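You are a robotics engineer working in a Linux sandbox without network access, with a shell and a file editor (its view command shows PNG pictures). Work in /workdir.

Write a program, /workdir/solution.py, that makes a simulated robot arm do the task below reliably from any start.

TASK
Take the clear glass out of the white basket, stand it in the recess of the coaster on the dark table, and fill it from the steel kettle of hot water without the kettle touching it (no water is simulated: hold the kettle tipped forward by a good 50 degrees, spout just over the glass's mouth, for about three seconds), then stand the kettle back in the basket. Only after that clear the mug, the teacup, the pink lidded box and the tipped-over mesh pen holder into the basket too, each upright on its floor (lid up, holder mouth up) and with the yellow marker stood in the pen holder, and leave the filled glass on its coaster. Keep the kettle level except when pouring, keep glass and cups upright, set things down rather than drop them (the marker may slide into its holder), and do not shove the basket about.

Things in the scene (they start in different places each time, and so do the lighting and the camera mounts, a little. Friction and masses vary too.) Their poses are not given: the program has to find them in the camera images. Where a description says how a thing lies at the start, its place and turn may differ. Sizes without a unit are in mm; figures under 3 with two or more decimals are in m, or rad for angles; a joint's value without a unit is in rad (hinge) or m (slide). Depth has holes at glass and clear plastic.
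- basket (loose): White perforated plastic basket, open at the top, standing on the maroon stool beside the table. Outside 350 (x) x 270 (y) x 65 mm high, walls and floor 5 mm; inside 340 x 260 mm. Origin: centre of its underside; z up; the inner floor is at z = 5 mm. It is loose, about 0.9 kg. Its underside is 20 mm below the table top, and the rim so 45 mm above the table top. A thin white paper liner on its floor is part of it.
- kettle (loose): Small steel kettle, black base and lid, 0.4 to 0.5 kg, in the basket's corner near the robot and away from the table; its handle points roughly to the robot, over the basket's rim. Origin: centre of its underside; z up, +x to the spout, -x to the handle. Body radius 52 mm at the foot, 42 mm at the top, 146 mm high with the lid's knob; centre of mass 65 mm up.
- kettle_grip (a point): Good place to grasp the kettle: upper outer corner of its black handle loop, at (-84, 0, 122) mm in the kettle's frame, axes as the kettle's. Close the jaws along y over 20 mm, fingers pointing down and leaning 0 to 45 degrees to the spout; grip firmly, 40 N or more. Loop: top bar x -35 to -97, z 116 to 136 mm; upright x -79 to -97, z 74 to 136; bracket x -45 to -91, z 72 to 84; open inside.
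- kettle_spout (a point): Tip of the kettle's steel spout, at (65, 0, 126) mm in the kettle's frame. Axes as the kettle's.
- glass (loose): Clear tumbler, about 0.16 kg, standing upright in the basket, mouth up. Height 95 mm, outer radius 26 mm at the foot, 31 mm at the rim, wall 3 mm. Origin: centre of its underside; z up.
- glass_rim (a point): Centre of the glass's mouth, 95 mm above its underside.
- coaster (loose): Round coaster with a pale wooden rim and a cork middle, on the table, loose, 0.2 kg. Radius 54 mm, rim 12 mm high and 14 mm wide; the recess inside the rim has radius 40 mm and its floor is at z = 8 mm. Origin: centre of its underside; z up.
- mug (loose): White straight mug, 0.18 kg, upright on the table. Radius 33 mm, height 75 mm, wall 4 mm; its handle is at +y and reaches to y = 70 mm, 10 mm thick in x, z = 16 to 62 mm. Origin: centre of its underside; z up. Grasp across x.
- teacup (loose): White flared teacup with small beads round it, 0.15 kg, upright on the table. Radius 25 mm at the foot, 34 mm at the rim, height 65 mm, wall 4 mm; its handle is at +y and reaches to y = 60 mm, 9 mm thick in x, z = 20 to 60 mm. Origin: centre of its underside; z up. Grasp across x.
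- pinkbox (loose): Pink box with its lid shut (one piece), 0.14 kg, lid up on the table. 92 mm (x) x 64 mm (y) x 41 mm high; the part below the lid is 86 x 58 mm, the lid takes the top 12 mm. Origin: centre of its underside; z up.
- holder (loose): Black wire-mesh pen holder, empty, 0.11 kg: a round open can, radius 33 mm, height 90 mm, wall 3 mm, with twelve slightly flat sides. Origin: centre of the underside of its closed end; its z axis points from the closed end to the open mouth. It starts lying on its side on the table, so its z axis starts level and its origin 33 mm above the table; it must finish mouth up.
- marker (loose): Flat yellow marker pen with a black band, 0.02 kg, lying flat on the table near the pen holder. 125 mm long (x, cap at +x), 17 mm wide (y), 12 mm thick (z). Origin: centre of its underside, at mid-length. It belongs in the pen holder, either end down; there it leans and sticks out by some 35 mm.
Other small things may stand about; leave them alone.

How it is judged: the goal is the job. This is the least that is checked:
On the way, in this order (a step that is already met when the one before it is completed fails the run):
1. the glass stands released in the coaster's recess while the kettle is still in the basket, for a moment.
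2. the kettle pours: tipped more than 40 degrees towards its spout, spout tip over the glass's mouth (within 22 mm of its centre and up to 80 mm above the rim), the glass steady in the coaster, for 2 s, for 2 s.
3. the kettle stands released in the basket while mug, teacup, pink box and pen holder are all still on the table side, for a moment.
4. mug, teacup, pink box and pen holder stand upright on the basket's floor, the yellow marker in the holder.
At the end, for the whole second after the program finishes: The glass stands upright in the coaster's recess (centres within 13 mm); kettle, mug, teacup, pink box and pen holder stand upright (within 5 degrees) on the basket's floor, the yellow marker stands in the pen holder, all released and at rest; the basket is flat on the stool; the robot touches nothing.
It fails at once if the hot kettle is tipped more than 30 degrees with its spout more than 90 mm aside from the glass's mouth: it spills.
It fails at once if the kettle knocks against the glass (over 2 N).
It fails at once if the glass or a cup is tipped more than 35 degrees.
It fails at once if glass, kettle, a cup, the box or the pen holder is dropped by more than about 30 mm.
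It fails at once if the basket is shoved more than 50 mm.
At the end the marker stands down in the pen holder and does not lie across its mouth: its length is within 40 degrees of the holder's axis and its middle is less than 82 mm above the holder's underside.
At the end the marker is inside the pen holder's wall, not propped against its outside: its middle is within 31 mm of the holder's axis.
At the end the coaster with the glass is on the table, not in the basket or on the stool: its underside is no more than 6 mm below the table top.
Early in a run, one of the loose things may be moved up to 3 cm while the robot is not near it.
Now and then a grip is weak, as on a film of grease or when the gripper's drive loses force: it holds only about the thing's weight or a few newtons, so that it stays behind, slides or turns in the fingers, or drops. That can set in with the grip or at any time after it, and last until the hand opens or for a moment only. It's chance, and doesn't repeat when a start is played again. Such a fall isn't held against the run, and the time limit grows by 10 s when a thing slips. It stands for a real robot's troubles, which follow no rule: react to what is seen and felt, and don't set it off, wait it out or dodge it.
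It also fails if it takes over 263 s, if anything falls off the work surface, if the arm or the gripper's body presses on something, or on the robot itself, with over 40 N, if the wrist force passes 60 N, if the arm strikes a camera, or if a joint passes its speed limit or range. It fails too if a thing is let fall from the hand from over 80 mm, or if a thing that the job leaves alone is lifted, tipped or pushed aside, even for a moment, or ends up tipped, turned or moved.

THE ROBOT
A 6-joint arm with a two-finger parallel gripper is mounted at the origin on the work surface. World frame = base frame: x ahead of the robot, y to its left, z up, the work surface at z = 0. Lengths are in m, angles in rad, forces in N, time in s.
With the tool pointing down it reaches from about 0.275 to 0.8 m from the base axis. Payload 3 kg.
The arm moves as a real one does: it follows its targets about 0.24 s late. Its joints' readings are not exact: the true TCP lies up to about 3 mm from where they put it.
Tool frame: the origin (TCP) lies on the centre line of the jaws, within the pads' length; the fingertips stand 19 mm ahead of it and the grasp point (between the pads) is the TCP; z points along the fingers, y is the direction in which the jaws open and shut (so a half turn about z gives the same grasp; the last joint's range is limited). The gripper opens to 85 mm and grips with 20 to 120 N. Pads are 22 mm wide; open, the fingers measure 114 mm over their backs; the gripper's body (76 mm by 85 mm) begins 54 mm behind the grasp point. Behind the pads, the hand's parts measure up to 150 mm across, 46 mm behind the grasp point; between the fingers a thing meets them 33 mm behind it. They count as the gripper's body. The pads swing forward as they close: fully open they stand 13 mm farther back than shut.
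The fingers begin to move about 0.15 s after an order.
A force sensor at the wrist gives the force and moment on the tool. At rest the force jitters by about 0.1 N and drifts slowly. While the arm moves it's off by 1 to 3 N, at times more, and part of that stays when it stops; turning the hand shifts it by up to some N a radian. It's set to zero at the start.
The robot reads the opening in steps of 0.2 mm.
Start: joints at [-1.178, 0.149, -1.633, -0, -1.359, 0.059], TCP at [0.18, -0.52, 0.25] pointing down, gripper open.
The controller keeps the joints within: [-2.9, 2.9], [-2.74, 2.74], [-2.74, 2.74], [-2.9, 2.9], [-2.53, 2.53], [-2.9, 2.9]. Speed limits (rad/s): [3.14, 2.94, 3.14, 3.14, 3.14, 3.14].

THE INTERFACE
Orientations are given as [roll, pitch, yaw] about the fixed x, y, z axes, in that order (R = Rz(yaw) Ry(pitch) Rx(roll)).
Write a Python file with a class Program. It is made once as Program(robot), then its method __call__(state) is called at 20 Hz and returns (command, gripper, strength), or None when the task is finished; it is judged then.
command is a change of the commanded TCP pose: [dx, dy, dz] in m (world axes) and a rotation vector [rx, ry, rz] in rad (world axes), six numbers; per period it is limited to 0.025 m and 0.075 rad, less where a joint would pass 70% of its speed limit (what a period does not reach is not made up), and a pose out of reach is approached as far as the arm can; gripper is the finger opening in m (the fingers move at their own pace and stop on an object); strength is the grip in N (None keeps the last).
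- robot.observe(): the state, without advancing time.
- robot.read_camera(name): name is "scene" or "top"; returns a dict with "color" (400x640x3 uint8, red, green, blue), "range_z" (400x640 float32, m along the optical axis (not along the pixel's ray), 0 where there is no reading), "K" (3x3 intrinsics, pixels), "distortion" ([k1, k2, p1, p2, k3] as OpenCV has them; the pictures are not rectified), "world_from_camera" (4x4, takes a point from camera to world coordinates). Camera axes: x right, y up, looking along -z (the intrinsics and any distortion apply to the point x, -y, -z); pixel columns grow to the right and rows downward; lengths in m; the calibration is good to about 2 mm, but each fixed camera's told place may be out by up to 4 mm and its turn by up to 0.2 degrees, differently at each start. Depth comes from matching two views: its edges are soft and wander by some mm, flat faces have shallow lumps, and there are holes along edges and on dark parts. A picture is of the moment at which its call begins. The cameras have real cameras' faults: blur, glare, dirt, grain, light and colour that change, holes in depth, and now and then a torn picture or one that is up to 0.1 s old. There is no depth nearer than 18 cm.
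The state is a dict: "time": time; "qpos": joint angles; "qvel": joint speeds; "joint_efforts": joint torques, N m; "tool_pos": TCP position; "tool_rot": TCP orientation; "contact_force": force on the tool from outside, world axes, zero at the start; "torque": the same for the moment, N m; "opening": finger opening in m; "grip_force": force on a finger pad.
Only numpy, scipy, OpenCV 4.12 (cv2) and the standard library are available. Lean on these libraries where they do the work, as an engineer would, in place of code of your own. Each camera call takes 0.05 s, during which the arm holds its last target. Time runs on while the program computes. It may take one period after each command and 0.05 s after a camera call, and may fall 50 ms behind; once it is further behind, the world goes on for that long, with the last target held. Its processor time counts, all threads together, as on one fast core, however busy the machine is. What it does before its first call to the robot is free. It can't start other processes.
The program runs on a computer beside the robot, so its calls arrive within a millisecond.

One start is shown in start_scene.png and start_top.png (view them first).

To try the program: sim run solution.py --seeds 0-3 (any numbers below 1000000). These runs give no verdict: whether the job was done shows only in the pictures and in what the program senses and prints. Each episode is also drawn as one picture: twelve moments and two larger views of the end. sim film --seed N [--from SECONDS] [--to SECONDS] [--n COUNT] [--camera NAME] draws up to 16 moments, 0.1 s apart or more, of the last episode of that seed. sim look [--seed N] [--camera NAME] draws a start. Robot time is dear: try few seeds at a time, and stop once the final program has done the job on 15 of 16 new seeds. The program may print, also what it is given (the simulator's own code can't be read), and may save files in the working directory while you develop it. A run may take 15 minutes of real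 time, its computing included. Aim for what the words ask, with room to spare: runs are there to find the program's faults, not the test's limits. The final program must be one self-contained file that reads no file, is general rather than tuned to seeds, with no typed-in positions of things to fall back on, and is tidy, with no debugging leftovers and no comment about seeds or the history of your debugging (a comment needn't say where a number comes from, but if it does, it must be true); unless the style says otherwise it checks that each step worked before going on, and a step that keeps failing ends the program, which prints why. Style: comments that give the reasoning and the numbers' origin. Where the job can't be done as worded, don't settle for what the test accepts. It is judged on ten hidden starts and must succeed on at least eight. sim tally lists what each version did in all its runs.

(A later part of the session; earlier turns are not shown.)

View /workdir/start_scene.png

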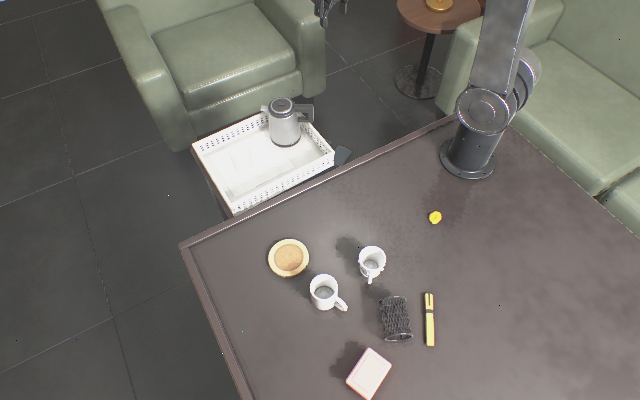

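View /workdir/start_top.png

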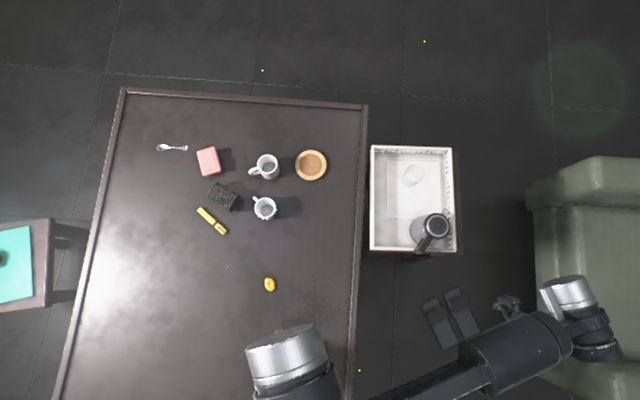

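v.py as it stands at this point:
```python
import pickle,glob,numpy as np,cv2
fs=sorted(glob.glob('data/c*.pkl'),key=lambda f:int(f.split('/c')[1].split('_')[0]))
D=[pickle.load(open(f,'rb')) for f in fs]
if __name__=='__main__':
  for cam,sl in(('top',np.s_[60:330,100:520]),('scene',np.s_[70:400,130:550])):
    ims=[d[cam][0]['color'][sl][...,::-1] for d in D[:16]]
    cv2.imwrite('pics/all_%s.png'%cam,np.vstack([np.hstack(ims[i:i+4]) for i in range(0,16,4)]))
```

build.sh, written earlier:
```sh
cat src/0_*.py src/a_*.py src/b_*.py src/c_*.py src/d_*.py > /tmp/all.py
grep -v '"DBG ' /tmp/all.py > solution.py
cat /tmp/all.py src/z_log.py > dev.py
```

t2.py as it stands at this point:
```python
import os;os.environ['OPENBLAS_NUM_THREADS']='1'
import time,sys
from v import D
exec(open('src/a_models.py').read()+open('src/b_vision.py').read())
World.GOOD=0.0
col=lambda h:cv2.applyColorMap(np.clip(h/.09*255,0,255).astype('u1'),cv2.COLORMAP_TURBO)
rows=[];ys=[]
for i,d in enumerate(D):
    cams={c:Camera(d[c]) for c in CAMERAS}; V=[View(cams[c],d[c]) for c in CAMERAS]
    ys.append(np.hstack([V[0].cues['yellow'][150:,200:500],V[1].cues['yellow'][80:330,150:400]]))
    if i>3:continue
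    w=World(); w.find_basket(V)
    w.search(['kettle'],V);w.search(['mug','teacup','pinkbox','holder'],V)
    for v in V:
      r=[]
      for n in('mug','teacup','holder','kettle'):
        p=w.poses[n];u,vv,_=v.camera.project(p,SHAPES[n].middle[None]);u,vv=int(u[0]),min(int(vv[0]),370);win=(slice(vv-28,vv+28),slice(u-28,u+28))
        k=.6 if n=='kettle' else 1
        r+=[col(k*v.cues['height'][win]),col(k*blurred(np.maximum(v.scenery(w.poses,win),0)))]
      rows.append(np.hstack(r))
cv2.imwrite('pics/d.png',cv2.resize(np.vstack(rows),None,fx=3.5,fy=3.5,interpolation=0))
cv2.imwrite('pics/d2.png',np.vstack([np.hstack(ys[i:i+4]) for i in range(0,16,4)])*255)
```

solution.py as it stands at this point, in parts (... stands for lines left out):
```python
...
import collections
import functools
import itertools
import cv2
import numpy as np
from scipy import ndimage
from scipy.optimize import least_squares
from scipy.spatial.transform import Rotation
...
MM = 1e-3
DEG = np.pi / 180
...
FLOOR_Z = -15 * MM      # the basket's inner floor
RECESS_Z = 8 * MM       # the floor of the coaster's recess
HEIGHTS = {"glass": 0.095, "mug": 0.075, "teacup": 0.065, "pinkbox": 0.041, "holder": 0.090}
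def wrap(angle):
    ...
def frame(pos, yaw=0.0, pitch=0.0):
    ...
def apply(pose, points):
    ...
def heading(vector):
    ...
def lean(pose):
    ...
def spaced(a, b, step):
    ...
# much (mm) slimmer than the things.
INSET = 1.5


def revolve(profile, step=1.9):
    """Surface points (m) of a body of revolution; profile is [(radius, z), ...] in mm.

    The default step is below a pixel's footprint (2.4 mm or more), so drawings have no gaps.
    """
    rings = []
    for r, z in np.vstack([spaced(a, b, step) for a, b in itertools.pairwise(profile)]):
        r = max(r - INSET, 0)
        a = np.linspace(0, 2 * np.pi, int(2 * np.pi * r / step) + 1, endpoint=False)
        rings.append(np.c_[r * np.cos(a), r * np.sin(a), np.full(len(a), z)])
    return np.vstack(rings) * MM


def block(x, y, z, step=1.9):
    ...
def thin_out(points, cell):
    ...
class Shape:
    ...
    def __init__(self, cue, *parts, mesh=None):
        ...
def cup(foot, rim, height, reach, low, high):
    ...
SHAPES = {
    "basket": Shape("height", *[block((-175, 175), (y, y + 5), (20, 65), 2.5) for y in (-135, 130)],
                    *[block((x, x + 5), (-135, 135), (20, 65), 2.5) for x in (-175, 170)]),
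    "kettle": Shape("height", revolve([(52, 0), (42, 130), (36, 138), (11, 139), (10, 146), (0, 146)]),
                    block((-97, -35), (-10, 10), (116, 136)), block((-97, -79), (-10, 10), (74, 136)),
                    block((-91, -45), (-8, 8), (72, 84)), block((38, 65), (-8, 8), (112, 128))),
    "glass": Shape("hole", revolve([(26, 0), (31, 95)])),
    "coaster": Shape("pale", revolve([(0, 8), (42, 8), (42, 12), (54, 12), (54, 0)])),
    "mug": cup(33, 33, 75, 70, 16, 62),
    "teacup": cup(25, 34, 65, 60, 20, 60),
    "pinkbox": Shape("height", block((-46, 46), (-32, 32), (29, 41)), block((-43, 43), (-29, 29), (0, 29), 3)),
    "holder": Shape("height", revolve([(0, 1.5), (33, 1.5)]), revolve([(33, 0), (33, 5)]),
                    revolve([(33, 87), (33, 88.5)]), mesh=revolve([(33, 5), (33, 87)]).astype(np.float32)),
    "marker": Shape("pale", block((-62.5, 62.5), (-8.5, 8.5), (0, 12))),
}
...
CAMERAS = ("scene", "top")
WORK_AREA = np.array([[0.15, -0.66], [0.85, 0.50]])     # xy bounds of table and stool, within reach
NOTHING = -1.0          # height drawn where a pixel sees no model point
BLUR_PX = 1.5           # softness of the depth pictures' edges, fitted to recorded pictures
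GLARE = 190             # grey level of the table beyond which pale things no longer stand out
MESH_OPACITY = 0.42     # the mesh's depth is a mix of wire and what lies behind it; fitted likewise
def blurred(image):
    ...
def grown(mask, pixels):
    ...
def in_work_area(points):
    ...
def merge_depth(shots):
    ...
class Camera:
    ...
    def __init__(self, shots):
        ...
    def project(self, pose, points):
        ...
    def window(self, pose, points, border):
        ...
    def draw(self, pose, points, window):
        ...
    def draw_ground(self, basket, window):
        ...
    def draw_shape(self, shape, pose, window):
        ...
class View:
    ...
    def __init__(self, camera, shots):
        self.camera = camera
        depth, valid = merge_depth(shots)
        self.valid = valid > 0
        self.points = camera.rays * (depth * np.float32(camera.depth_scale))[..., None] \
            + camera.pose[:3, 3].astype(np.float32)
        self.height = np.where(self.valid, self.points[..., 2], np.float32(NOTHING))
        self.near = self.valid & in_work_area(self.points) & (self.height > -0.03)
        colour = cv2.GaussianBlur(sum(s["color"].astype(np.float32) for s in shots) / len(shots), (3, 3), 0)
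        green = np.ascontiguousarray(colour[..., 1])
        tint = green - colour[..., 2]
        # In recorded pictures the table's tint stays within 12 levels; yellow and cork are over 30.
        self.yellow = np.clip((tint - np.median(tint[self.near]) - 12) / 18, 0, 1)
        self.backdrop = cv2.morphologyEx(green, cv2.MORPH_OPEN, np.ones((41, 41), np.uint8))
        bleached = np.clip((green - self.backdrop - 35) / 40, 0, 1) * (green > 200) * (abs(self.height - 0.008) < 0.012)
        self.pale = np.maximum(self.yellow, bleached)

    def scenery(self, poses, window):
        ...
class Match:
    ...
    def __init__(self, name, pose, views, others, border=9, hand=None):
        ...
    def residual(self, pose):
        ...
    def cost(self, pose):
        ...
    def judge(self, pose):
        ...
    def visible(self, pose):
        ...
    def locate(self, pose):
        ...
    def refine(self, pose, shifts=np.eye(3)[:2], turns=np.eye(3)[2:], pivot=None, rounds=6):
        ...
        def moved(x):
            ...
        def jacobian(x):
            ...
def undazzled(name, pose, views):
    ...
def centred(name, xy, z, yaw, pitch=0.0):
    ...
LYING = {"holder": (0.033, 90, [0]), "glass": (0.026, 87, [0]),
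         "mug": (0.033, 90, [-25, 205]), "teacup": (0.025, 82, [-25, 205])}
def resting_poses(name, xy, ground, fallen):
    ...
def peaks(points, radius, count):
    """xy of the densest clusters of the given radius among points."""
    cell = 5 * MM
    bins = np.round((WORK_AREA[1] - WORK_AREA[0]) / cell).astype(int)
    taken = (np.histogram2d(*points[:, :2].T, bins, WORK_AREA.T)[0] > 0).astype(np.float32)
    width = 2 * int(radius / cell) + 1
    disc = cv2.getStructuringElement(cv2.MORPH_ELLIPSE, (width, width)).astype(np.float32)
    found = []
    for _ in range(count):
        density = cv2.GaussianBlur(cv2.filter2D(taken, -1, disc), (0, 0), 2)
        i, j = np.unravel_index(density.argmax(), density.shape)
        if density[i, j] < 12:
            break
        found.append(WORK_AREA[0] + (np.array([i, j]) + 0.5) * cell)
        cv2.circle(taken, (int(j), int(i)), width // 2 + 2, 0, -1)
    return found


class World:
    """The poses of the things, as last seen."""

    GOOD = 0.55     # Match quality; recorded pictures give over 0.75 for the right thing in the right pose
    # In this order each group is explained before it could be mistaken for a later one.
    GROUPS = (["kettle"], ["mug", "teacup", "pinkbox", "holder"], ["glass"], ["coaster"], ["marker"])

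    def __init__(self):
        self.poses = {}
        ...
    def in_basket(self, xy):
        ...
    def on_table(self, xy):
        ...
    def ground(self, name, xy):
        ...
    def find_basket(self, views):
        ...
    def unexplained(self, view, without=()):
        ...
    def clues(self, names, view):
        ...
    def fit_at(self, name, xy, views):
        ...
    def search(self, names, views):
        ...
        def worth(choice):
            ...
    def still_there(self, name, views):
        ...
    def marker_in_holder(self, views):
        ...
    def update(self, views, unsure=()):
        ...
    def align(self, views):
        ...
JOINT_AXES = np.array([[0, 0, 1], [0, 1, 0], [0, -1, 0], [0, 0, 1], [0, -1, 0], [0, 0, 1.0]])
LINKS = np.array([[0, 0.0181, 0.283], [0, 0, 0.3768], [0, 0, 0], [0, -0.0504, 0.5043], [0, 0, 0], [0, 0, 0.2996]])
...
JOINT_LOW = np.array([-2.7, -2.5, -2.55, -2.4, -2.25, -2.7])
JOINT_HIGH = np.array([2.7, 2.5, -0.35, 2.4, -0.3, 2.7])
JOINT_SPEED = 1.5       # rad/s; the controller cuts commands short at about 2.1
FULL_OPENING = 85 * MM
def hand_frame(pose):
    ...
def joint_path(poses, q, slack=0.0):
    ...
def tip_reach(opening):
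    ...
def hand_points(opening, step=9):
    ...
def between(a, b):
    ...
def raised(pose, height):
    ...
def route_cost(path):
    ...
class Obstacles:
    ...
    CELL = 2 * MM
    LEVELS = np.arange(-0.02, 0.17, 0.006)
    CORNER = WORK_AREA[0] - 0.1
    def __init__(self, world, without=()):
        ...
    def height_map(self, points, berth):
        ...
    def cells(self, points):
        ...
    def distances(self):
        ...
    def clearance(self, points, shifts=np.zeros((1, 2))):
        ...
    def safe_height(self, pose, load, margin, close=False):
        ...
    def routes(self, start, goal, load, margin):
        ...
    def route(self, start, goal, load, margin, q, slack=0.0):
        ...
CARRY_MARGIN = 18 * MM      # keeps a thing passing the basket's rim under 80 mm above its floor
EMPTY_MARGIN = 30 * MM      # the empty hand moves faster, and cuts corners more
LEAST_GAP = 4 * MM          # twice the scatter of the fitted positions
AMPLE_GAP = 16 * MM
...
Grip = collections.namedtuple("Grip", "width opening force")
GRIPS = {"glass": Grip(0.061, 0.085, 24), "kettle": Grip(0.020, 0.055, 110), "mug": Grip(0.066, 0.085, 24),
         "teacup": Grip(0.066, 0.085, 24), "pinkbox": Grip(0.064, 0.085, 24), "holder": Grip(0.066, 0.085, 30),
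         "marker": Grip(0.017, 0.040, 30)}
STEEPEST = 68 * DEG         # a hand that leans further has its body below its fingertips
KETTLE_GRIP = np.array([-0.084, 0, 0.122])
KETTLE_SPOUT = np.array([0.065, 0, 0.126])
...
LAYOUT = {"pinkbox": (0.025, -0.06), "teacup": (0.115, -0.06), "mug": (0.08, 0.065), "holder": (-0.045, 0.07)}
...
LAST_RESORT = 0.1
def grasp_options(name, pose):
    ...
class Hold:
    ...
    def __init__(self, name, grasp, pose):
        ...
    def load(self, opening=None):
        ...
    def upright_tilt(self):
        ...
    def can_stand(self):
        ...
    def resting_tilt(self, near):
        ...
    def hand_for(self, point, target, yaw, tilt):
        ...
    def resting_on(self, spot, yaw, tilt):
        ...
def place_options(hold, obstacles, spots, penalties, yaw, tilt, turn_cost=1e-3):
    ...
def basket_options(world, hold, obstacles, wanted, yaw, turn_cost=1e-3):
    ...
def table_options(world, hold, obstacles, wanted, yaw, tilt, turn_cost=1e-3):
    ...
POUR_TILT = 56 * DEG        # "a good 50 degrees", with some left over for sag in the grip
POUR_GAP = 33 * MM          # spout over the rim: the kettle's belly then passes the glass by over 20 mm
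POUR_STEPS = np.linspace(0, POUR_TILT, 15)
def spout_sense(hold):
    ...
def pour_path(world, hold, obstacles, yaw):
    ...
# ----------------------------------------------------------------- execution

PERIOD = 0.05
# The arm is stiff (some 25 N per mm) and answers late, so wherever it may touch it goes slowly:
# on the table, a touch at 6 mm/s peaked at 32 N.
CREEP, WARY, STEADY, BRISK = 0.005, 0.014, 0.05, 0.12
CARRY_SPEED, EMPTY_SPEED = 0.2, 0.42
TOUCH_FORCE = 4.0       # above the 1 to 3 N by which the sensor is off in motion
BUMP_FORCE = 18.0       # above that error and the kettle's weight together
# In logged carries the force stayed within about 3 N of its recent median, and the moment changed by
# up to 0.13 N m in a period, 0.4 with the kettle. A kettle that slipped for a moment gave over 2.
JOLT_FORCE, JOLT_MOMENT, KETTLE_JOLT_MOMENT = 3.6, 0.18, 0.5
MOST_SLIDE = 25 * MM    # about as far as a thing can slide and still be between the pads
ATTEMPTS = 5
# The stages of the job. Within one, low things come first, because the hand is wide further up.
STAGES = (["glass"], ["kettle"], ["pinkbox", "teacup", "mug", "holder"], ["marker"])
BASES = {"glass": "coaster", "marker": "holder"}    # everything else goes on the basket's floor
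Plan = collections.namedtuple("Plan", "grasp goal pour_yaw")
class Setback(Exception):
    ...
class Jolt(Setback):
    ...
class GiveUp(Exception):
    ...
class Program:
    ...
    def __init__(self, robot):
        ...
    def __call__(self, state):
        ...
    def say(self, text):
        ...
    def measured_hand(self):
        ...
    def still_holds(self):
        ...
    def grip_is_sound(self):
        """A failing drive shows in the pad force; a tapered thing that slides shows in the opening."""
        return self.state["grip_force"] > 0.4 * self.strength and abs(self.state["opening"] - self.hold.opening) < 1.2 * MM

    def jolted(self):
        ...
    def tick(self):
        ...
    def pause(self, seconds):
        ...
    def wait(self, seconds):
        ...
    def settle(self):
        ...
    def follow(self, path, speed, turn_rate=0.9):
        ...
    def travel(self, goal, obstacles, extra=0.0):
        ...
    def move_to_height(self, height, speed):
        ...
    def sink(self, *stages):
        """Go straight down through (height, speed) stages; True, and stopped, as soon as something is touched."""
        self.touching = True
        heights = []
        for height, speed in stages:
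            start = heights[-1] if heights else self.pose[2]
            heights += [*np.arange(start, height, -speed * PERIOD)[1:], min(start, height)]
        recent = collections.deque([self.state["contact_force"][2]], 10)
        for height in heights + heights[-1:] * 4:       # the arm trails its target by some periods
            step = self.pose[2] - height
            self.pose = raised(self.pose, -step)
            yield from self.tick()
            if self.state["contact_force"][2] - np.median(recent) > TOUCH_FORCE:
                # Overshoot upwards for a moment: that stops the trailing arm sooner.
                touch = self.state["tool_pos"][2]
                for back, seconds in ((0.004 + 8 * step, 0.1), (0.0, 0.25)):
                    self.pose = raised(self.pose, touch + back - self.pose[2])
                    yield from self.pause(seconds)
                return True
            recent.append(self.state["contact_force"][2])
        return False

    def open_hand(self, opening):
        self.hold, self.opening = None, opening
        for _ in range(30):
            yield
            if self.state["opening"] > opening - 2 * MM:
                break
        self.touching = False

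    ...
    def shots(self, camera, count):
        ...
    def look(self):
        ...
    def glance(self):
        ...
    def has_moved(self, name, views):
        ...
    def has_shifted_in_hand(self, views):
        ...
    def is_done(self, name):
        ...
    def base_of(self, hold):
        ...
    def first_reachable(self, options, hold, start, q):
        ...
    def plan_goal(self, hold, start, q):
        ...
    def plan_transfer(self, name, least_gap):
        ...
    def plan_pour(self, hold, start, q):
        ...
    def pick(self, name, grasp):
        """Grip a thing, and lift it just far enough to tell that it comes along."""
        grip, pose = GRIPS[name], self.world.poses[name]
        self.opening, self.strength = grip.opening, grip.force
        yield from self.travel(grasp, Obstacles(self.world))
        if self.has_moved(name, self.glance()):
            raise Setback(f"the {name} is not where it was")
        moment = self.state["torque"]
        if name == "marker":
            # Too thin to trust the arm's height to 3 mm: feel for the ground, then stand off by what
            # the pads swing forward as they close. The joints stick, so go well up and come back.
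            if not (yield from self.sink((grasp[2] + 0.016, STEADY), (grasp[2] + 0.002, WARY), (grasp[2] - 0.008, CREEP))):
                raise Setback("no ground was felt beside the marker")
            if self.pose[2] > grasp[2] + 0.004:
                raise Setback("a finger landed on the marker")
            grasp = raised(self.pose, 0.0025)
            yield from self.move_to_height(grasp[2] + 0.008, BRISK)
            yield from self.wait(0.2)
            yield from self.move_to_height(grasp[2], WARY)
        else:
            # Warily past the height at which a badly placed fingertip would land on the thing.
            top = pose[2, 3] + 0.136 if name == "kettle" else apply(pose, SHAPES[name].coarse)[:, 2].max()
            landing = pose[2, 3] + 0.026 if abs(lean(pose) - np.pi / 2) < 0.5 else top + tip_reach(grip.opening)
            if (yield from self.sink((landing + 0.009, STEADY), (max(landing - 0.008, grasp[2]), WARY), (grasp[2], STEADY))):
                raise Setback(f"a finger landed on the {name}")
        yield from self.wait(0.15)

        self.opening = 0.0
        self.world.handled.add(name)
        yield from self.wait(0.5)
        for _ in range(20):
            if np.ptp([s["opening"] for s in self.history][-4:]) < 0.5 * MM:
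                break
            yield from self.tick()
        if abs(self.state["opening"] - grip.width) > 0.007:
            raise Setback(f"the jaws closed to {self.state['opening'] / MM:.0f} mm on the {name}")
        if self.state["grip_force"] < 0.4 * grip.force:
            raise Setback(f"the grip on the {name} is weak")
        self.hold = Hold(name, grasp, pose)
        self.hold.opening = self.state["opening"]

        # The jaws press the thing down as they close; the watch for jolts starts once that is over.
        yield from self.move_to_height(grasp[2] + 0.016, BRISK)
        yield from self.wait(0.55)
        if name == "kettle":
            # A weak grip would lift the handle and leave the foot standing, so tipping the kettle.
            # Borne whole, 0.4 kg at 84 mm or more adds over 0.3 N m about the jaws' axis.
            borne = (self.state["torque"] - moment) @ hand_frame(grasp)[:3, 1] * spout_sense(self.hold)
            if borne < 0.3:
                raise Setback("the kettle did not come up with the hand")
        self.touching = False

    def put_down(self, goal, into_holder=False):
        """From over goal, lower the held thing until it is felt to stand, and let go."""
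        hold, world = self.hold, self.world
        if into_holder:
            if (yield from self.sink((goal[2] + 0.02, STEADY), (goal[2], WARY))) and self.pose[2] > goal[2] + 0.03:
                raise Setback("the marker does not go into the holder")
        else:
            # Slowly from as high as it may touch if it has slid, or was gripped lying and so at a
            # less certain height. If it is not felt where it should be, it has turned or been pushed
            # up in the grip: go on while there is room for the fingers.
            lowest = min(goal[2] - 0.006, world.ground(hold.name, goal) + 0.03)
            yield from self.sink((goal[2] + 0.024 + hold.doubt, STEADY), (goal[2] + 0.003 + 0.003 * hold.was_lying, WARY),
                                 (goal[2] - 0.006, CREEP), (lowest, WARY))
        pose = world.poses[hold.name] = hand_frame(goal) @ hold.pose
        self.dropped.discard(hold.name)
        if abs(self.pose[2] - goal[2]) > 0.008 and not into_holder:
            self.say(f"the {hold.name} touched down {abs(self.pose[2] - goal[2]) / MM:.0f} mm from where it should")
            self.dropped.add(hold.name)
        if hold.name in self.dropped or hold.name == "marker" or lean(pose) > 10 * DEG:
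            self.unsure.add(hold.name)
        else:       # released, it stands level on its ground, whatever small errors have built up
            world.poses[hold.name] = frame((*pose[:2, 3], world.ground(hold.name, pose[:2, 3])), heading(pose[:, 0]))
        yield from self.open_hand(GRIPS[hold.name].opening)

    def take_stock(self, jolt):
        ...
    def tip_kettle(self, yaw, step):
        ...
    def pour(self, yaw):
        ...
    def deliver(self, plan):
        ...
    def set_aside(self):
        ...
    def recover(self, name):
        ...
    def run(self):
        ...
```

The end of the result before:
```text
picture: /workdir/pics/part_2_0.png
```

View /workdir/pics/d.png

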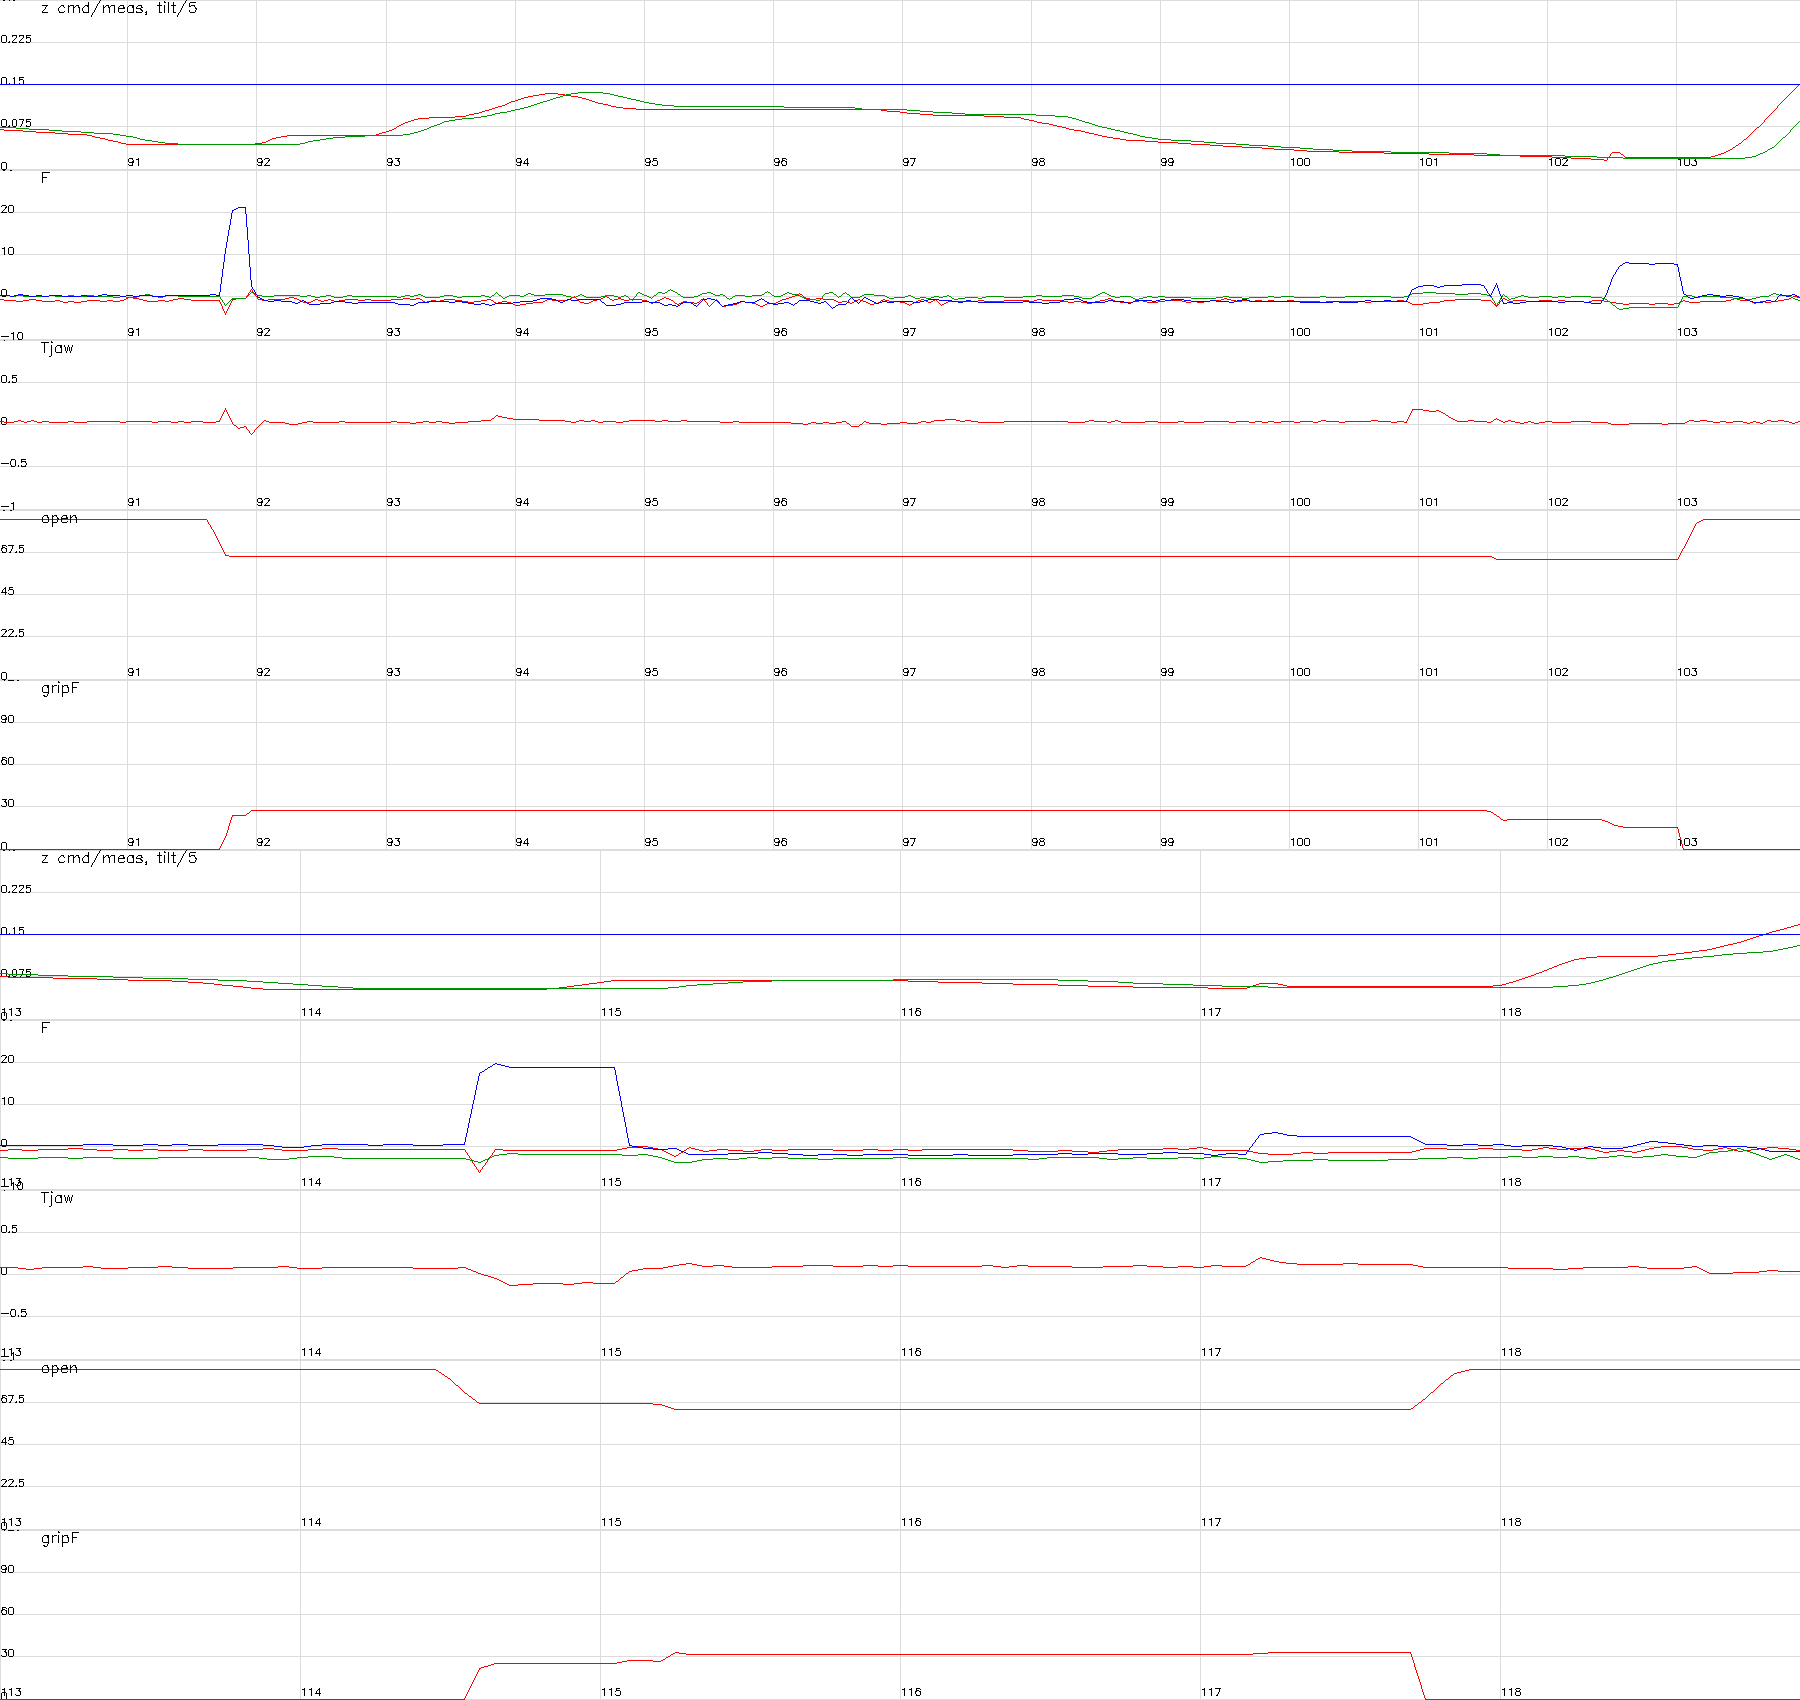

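```bash
cd /workdir; python3 - <<'E'
def rep(a,b):
    global s
    assert s.count(a)==1,(s.count(a),a)
    s=s.replace(a,b)
s=open('src/d_prog.py').read()
rep('''        """A failing drive shows in the pad force; a tapered thing that slides shows in the opening."""
        return self.state["grip_force"] > 0.4 * self.strength and abs(self.state["opening"] - self.hold.opening) < 1.2 * MM
''','''        """A failing drive shows in the pad force, and a flared thing that slides down wedges the jaws apart.

        Jaws that close by a few mm mean nothing: that is a thing seating itself.
        """
        return self.state["grip_force"] > 0.4 * self.strength and self.state["opening"] < self.hold.opening + 1.2 * MM
''')
rep('''TOUCH_FORCE = 4.0       # above the 1 to 3 N by which the sensor is off in motion
''','''TOUCH_FORCE = 4.0       # above the 1 to 3 N by which the sensor is off in motion
LIGHT_TOUCH = 2.0       # at a creep it is quiet enough for this, which even a slippery grip passes on
''')
rep('''np.median(recent) > TOUCH_FORCE:''','''np.median(recent) > (TOUCH_FORCE if step > 1.1 * CREEP * PERIOD
                                                                     else LIGHT_TOUCH):''')
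rep('''        for height in heights + heights[-1:] * 4:       # the arm trails its target by some periods
            step = self.pose[2] - height
            self.pose = raised(self.pose, -step)
            yield from self.tick()
            if self.state["contact_force"][2] - np.median(recent) > (TOUCH_FORCE if step > 1.1 * CREEP * PERIOD
                                                                     else LIGHT_TOUCH):
''','''        for height in heights + heights[-1:] * 4:       # the arm trails its target by some periods
            step = self.pose[2] - height
            self.pose = raised(self.pose, -step)
            yield from self.tick()
            creeping = self.history[0]["tool_pos"][2] - self.state["tool_pos"][2] < 2 * CREEP * 6 * PERIOD
            if self.state["contact_force"][2] - np.median(recent) > (LIGHT_TOUCH if creeping and step < 2 * CREEP * PERIOD
                                                                     else TOUCH_FORCE):
''')
a=s.index('        heights = []\n');b=s.index('    def open_hand')
s=s[:a]+'''        targets = []
        for height, speed in stages:
            start = targets[-1][0] if targets else self.pose[2]
            targets += [(z, speed) for z in (*np.arange(start, height, -speed * PERIOD)[1:], min(start, height))]
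        recent = collections.deque([self.state["contact_force"][2]], 10)
        for height, speed in targets + targets[-1:] * 4:        # the arm trails its target by some periods
            self.pose = raised(self.pose, height - self.pose[2])
            yield from self.tick()
            if self.state["contact_force"][2] - np.median(recent) > (LIGHT_TOUCH if speed == CREEP else TOUCH_FORCE):
                # Overshoot upwards for a moment: that stops the trailing arm sooner.
                touch = self.state["tool_pos"][2]
                for back, seconds in ((0.004 + 0.4 * speed, 0.1), (0.0, 0.25)):
                    self.pose = raised(self.pose, touch + back - self.pose[2])
                    yield from self.pause(seconds)
                return True
            recent.append(self.state["contact_force"][2])
        return False

'''+s[b:]
rep('''            lowest = min(goal[2] - 0.006, world.ground(hold.name, goal) + 0.03)
            yield from self.sink((goal[2] + 0.024 + hold.doubt, STEADY), (goal[2] + 0.003 + 0.003 * hold.was_lying, WARY),
                                 (goal[2] - 0.006, CREEP), (lowest, WARY))
''','''            z = goal[2]
            yield from self.sink((z + 0.024 + hold.doubt, STEADY), (z + (0.006 if hold.was_lying else 0.003), WARY),
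                                 (z - 0.006, CREEP), (world.ground(hold.name, goal) + 0.03, WARY))
''')
rep('''            if not (yield from self.sink((grasp[2] + 0.016, STEADY), (grasp[2] + 0.002, WARY), (grasp[2] - 0.008, CREEP))):
''','''            if not (yield from self.sink((z + 0.016, STEADY), (z + 0.002, WARY), (z - 0.008, CREEP))):
''')
rep("if self.pose[2] > grasp[2] + 0.004:","if self.pose[2] > z + 0.005:")
rep('''        moment = self.state["torque"]
''','''        moment, z = self.state["torque"], grasp[2]
''')
rep("(max(landing - 0.008, grasp[2]), WARY), (grasp[2], STEADY))","(max(landing - 0.008, z), WARY), (z, STEADY))")
open('src/d_prog.py','w').write(s)
s=open('src/b_vision.py').read()
rep("recorded pictures give over 0.75 for","recorded pictures give 0.7 or more for")
rep("yellow and cork are over 30.","unbleached yellow and cork are over 30.")
open('src/b_vision.py','w').write(s)
s=open('src/a_models.py').read()
rep("(2.4 mm or more)","(about 2.5 to 3.5 mm)")
open('src/a_models.py','w').write(s)
E
sh build.sh
cat > t6.py <<'E'
# offline: plans for awkward poses, pour clearance, creep noise
import os;os.environ['OPENBLAS_NUM_THREADS']='1'
import dev,time,glob,numpy as np
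from v import D
from dev import *
from scipy.spatial import cKDTree
np.set_printoptions(precision=3,suppress=True,linewidth=200)
d=D[1]
class R:
    k=0
    def read_camera(s,c): s.k+=1; return d[c][s.k%6]
P=dev._P(R());st=dict(d['st']);P.state=st;P.say=lambda t:0
P.park=P.pose=np.r_[st["tool_pos"], st["tool_rot"][2], 0];list(P.look());w=P.world
k=np.linalg.solve(w.poses["basket"], w.poses["kettle"]);P.kettle_place=np.r_[k[:2,3],heading(k[:,0])]
w.poses['glass']=frame((*w.poses['coaster'][:2,3],.008))
pl=P.plan_transfer('kettle',.01);h=Hold('kettle',pl.grasp,w.poses['kettle']);T=cKDTree(apply(w.poses['glass'],SHAPES['glass'].points))
for p in pour_path(w,h,Obstacles(w,['kettle']),pl.pour_yaw)[0]:
    K=hand_frame(p)@h.pose;pts=apply(K,SHAPES['kettle'].points);print('tip %.0f gap %.0f low %.0f'%(lean(K)/DEG,T.query(pts)[0].min()*1e3-3,pts[:,2].min()*1e3),(apply(K,KETTLE_SPOUT)-apply(w.poses['glass'],np.array([0,0,.095])))*1e3)
P.poured=True
base={n:p for n,p in w.poses.items() if n in('basket','kettle','glass','coaster')}
def chain(label,name,pose,extra={}):
    w.poses={**base,**extra,name:pose};out=[];t=time.process_time()
    for i in range(5):
        pl=P.plan_transfer(name,.01) or P.plan_transfer(name,LEAST_GAP)
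        if not pl: out.append('NONE');break
        h=Hold(name,pl.grasp,w.poses[name]);b=P.base_of(h);p=hand_frame(pl.goal)@h.pose;out.append('%s(t%.0f,lean%.0f)'%(b,pl.grasp[4]/DEG,lean(p)/DEG))
        if b!='table':break
        w.poses[name]=p if lean(p)>.2 or name=='marker' else frame((*p[:2,3],0))
    print(label,out,'%.1f s'%(time.process_time()-t))
chain('inverted','holder',frame((.45,.3,.09),0,np.pi))
for y in range(0,360,45): chain('holder %d'%y,'holder',centred('holder',np.array([.48,.28]),.033,y*DEG,np.pi/2))
for y in range(0,360,90): chain('holder in basket %d'%y,'holder',centred('holder',np.array([.58,-.3]),.018,y*DEG,np.pi/2))
for y in range(0,360,90): chain('mug %d'%y,'mug',centred('mug',np.array([.5,.2]),.033,y*DEG,np.pi/2)@frame((0,0,0),-25*DEG))
H={'holder':frame((.48,-.255,-.015))}
for y in range(0,180,45): chain('marker %d'%y,'marker',frame((.38,.1,0),y*DEG),H)
for y in range(0,180,45): chain('marker in basket %d'%y,'marker',frame((.62,-.33,-.015),y*DEG),H)
mx=[]
for f in glob.glob('logs/*_223*/log.npy'):
    L=np.load(f);dz=-np.diff(L[:,6]);c=np.flatnonzero(abs(dz-.00025)<1e-6)+1
    for run in np.split(c,np.flatnonzero(np.diff(c)>2)+1):
        if len(run)>6: mx.append(max(L[i,11]-np.median(L[i-10:i,11]) for i in run[:-4]))
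print(np.sort(mx)[-10:],len(mx))
E
python3 t6.py; awk 'length>120' solution.py
```

```text
tip 0 gap 62 low 63 [-39.191 -67.439  86.   ]
tip 4 gap 60 low 59 [-34.712 -59.732  80.504]
tip 8 gap 56 low 55 [-30.233 -52.025  74.421]
tip 12 gap 52 low 51 [-25.754 -44.317  67.78 ]
tip 16 gap 48 low 58 [-21.275 -36.61   71.961]
tip 20 gap 47 low 72 [-16.796 -28.903  82.03 ]
tip 24 gap 47 low 86 [-12.317 -21.195  92.329]
tip 28 gap 44 low 86 [ -7.838 -13.488  87.87 ]
tip 32 gap 37 low 83 [-3.359 -5.781 78.724]
tip 36 gap 33 low 80 [ 0.    -0.    69.946]
tip 40 gap 33 low 77 [ 0.     0.    61.579]
tip 44 gap 33 low 76 [ 0.     0.    53.663]
tip 48 gap 32 low 76 [ 0.    -0.    46.238]
tip 52 gap 30 low 76 [ 0.    -0.    39.339]
tip 56 gap 28 low 78 [ 0.  0. 33.]
inverted ['table(t-45,lean90)', 'table(t-45,lean0)', 'basket(t0,lean0)'] 3.8 s
holder 0 ['table(t-45,lean0)', 'basket(t0,lean0)'] 2.2 s
holder 45 ['table(t-45,lean0)', 'basket(t0,lean0)'] 2.2 s
holder 90 ['table(t-45,lean0)', 'basket(t0,lean0)'] 2.2 s
holder 135 ['table(t45,lean0)', 'basket(t0,lean0)'] 2.1 s
holder 180 ['table(t45,lean0)', 'basket(t0,lean0)'] 2.2 s
holder 225 ['table(t45,lean0)', 'basket(t0,lean0)'] 2.4 s
holder 270 ['table(t45,lean0)', 'basket(t0,lean0)'] 2.3 s
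holder 315 ['table(t-45,lean0)', 'basket(t0,lean0)'] 2.1 s
holder in basket 0 ['table(t-38,lean0)', 'basket(t0,lean0)'] 2.2 s
holder in basket 90 ['table(t31,lean0)', 'basket(t0,lean0)'] 2.0 s
holder in basket 180 ['table(t25,lean0)', 'basket(t0,lean0)'] 2.4 s
holder in basket 270 ['table(t-38,lean0)', 'basket(t0,lean0)'] 2.0 s
mug 0 ['table(t-45,lean0)', 'basket(t0,lean0)'] 2.3 s
mug 90 ['table(t-45,lean0)', 'basket(t0,lean0)'] 2.2 s
mug 180 ['table(t45,lean0)', 'basket(t0,lean0)'] 2.0 s
mug 270 ['table(t45,lean0)', 'basket(t0,lean0)'] 2.2 s
marker 0 ['holder(t-40,lean90)'] 0.6 s
marker 45 ['holder(t-40,lean90)'] 0.7 s
marker 90 ['holder(t-40,lean90)'] 0.8 s
marker 135 ['holder(t-40,lean90)'] 0.8 s
marker in basket 0 ['table(t0,lean0)', 'holder(t-30,lean90)'] 2.1 s
marker in basket 45 ['table(t0,lean0)', 'table(t0,lean0)', 'holder(t-40,lean90)'] 3.1 s
marker in basket 90 ['holder(t30,lean90)'] 1.0 s
marker in basket 135 ['table(t0,lean0)', 'holder(t-40,lean90)'] 1.9 s
[0.318 0.353 0.361 0.365 0.392 0.394 0.428 0.431 0.743 3.676] 45
        tipped = self.hold is not None and self.hold.name == "kettle" and abs(self.pose[4] - self.hold.upright_tilt()) > 0.2
            options = basket_options(world, hold, obstacles, self.kettle_place[:2], start[3] + wrap(yaw - start[3]), 0.01)
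                if not any([self.has_shifted_in_hand(views), base in ("basket", "coaster") and self.has_moved(base, views)]):
            options = table_options(world, hold, obstacles, here[:2], self.pose[3], hold.resting_tilt(self.pose[4]), 0.02)
```

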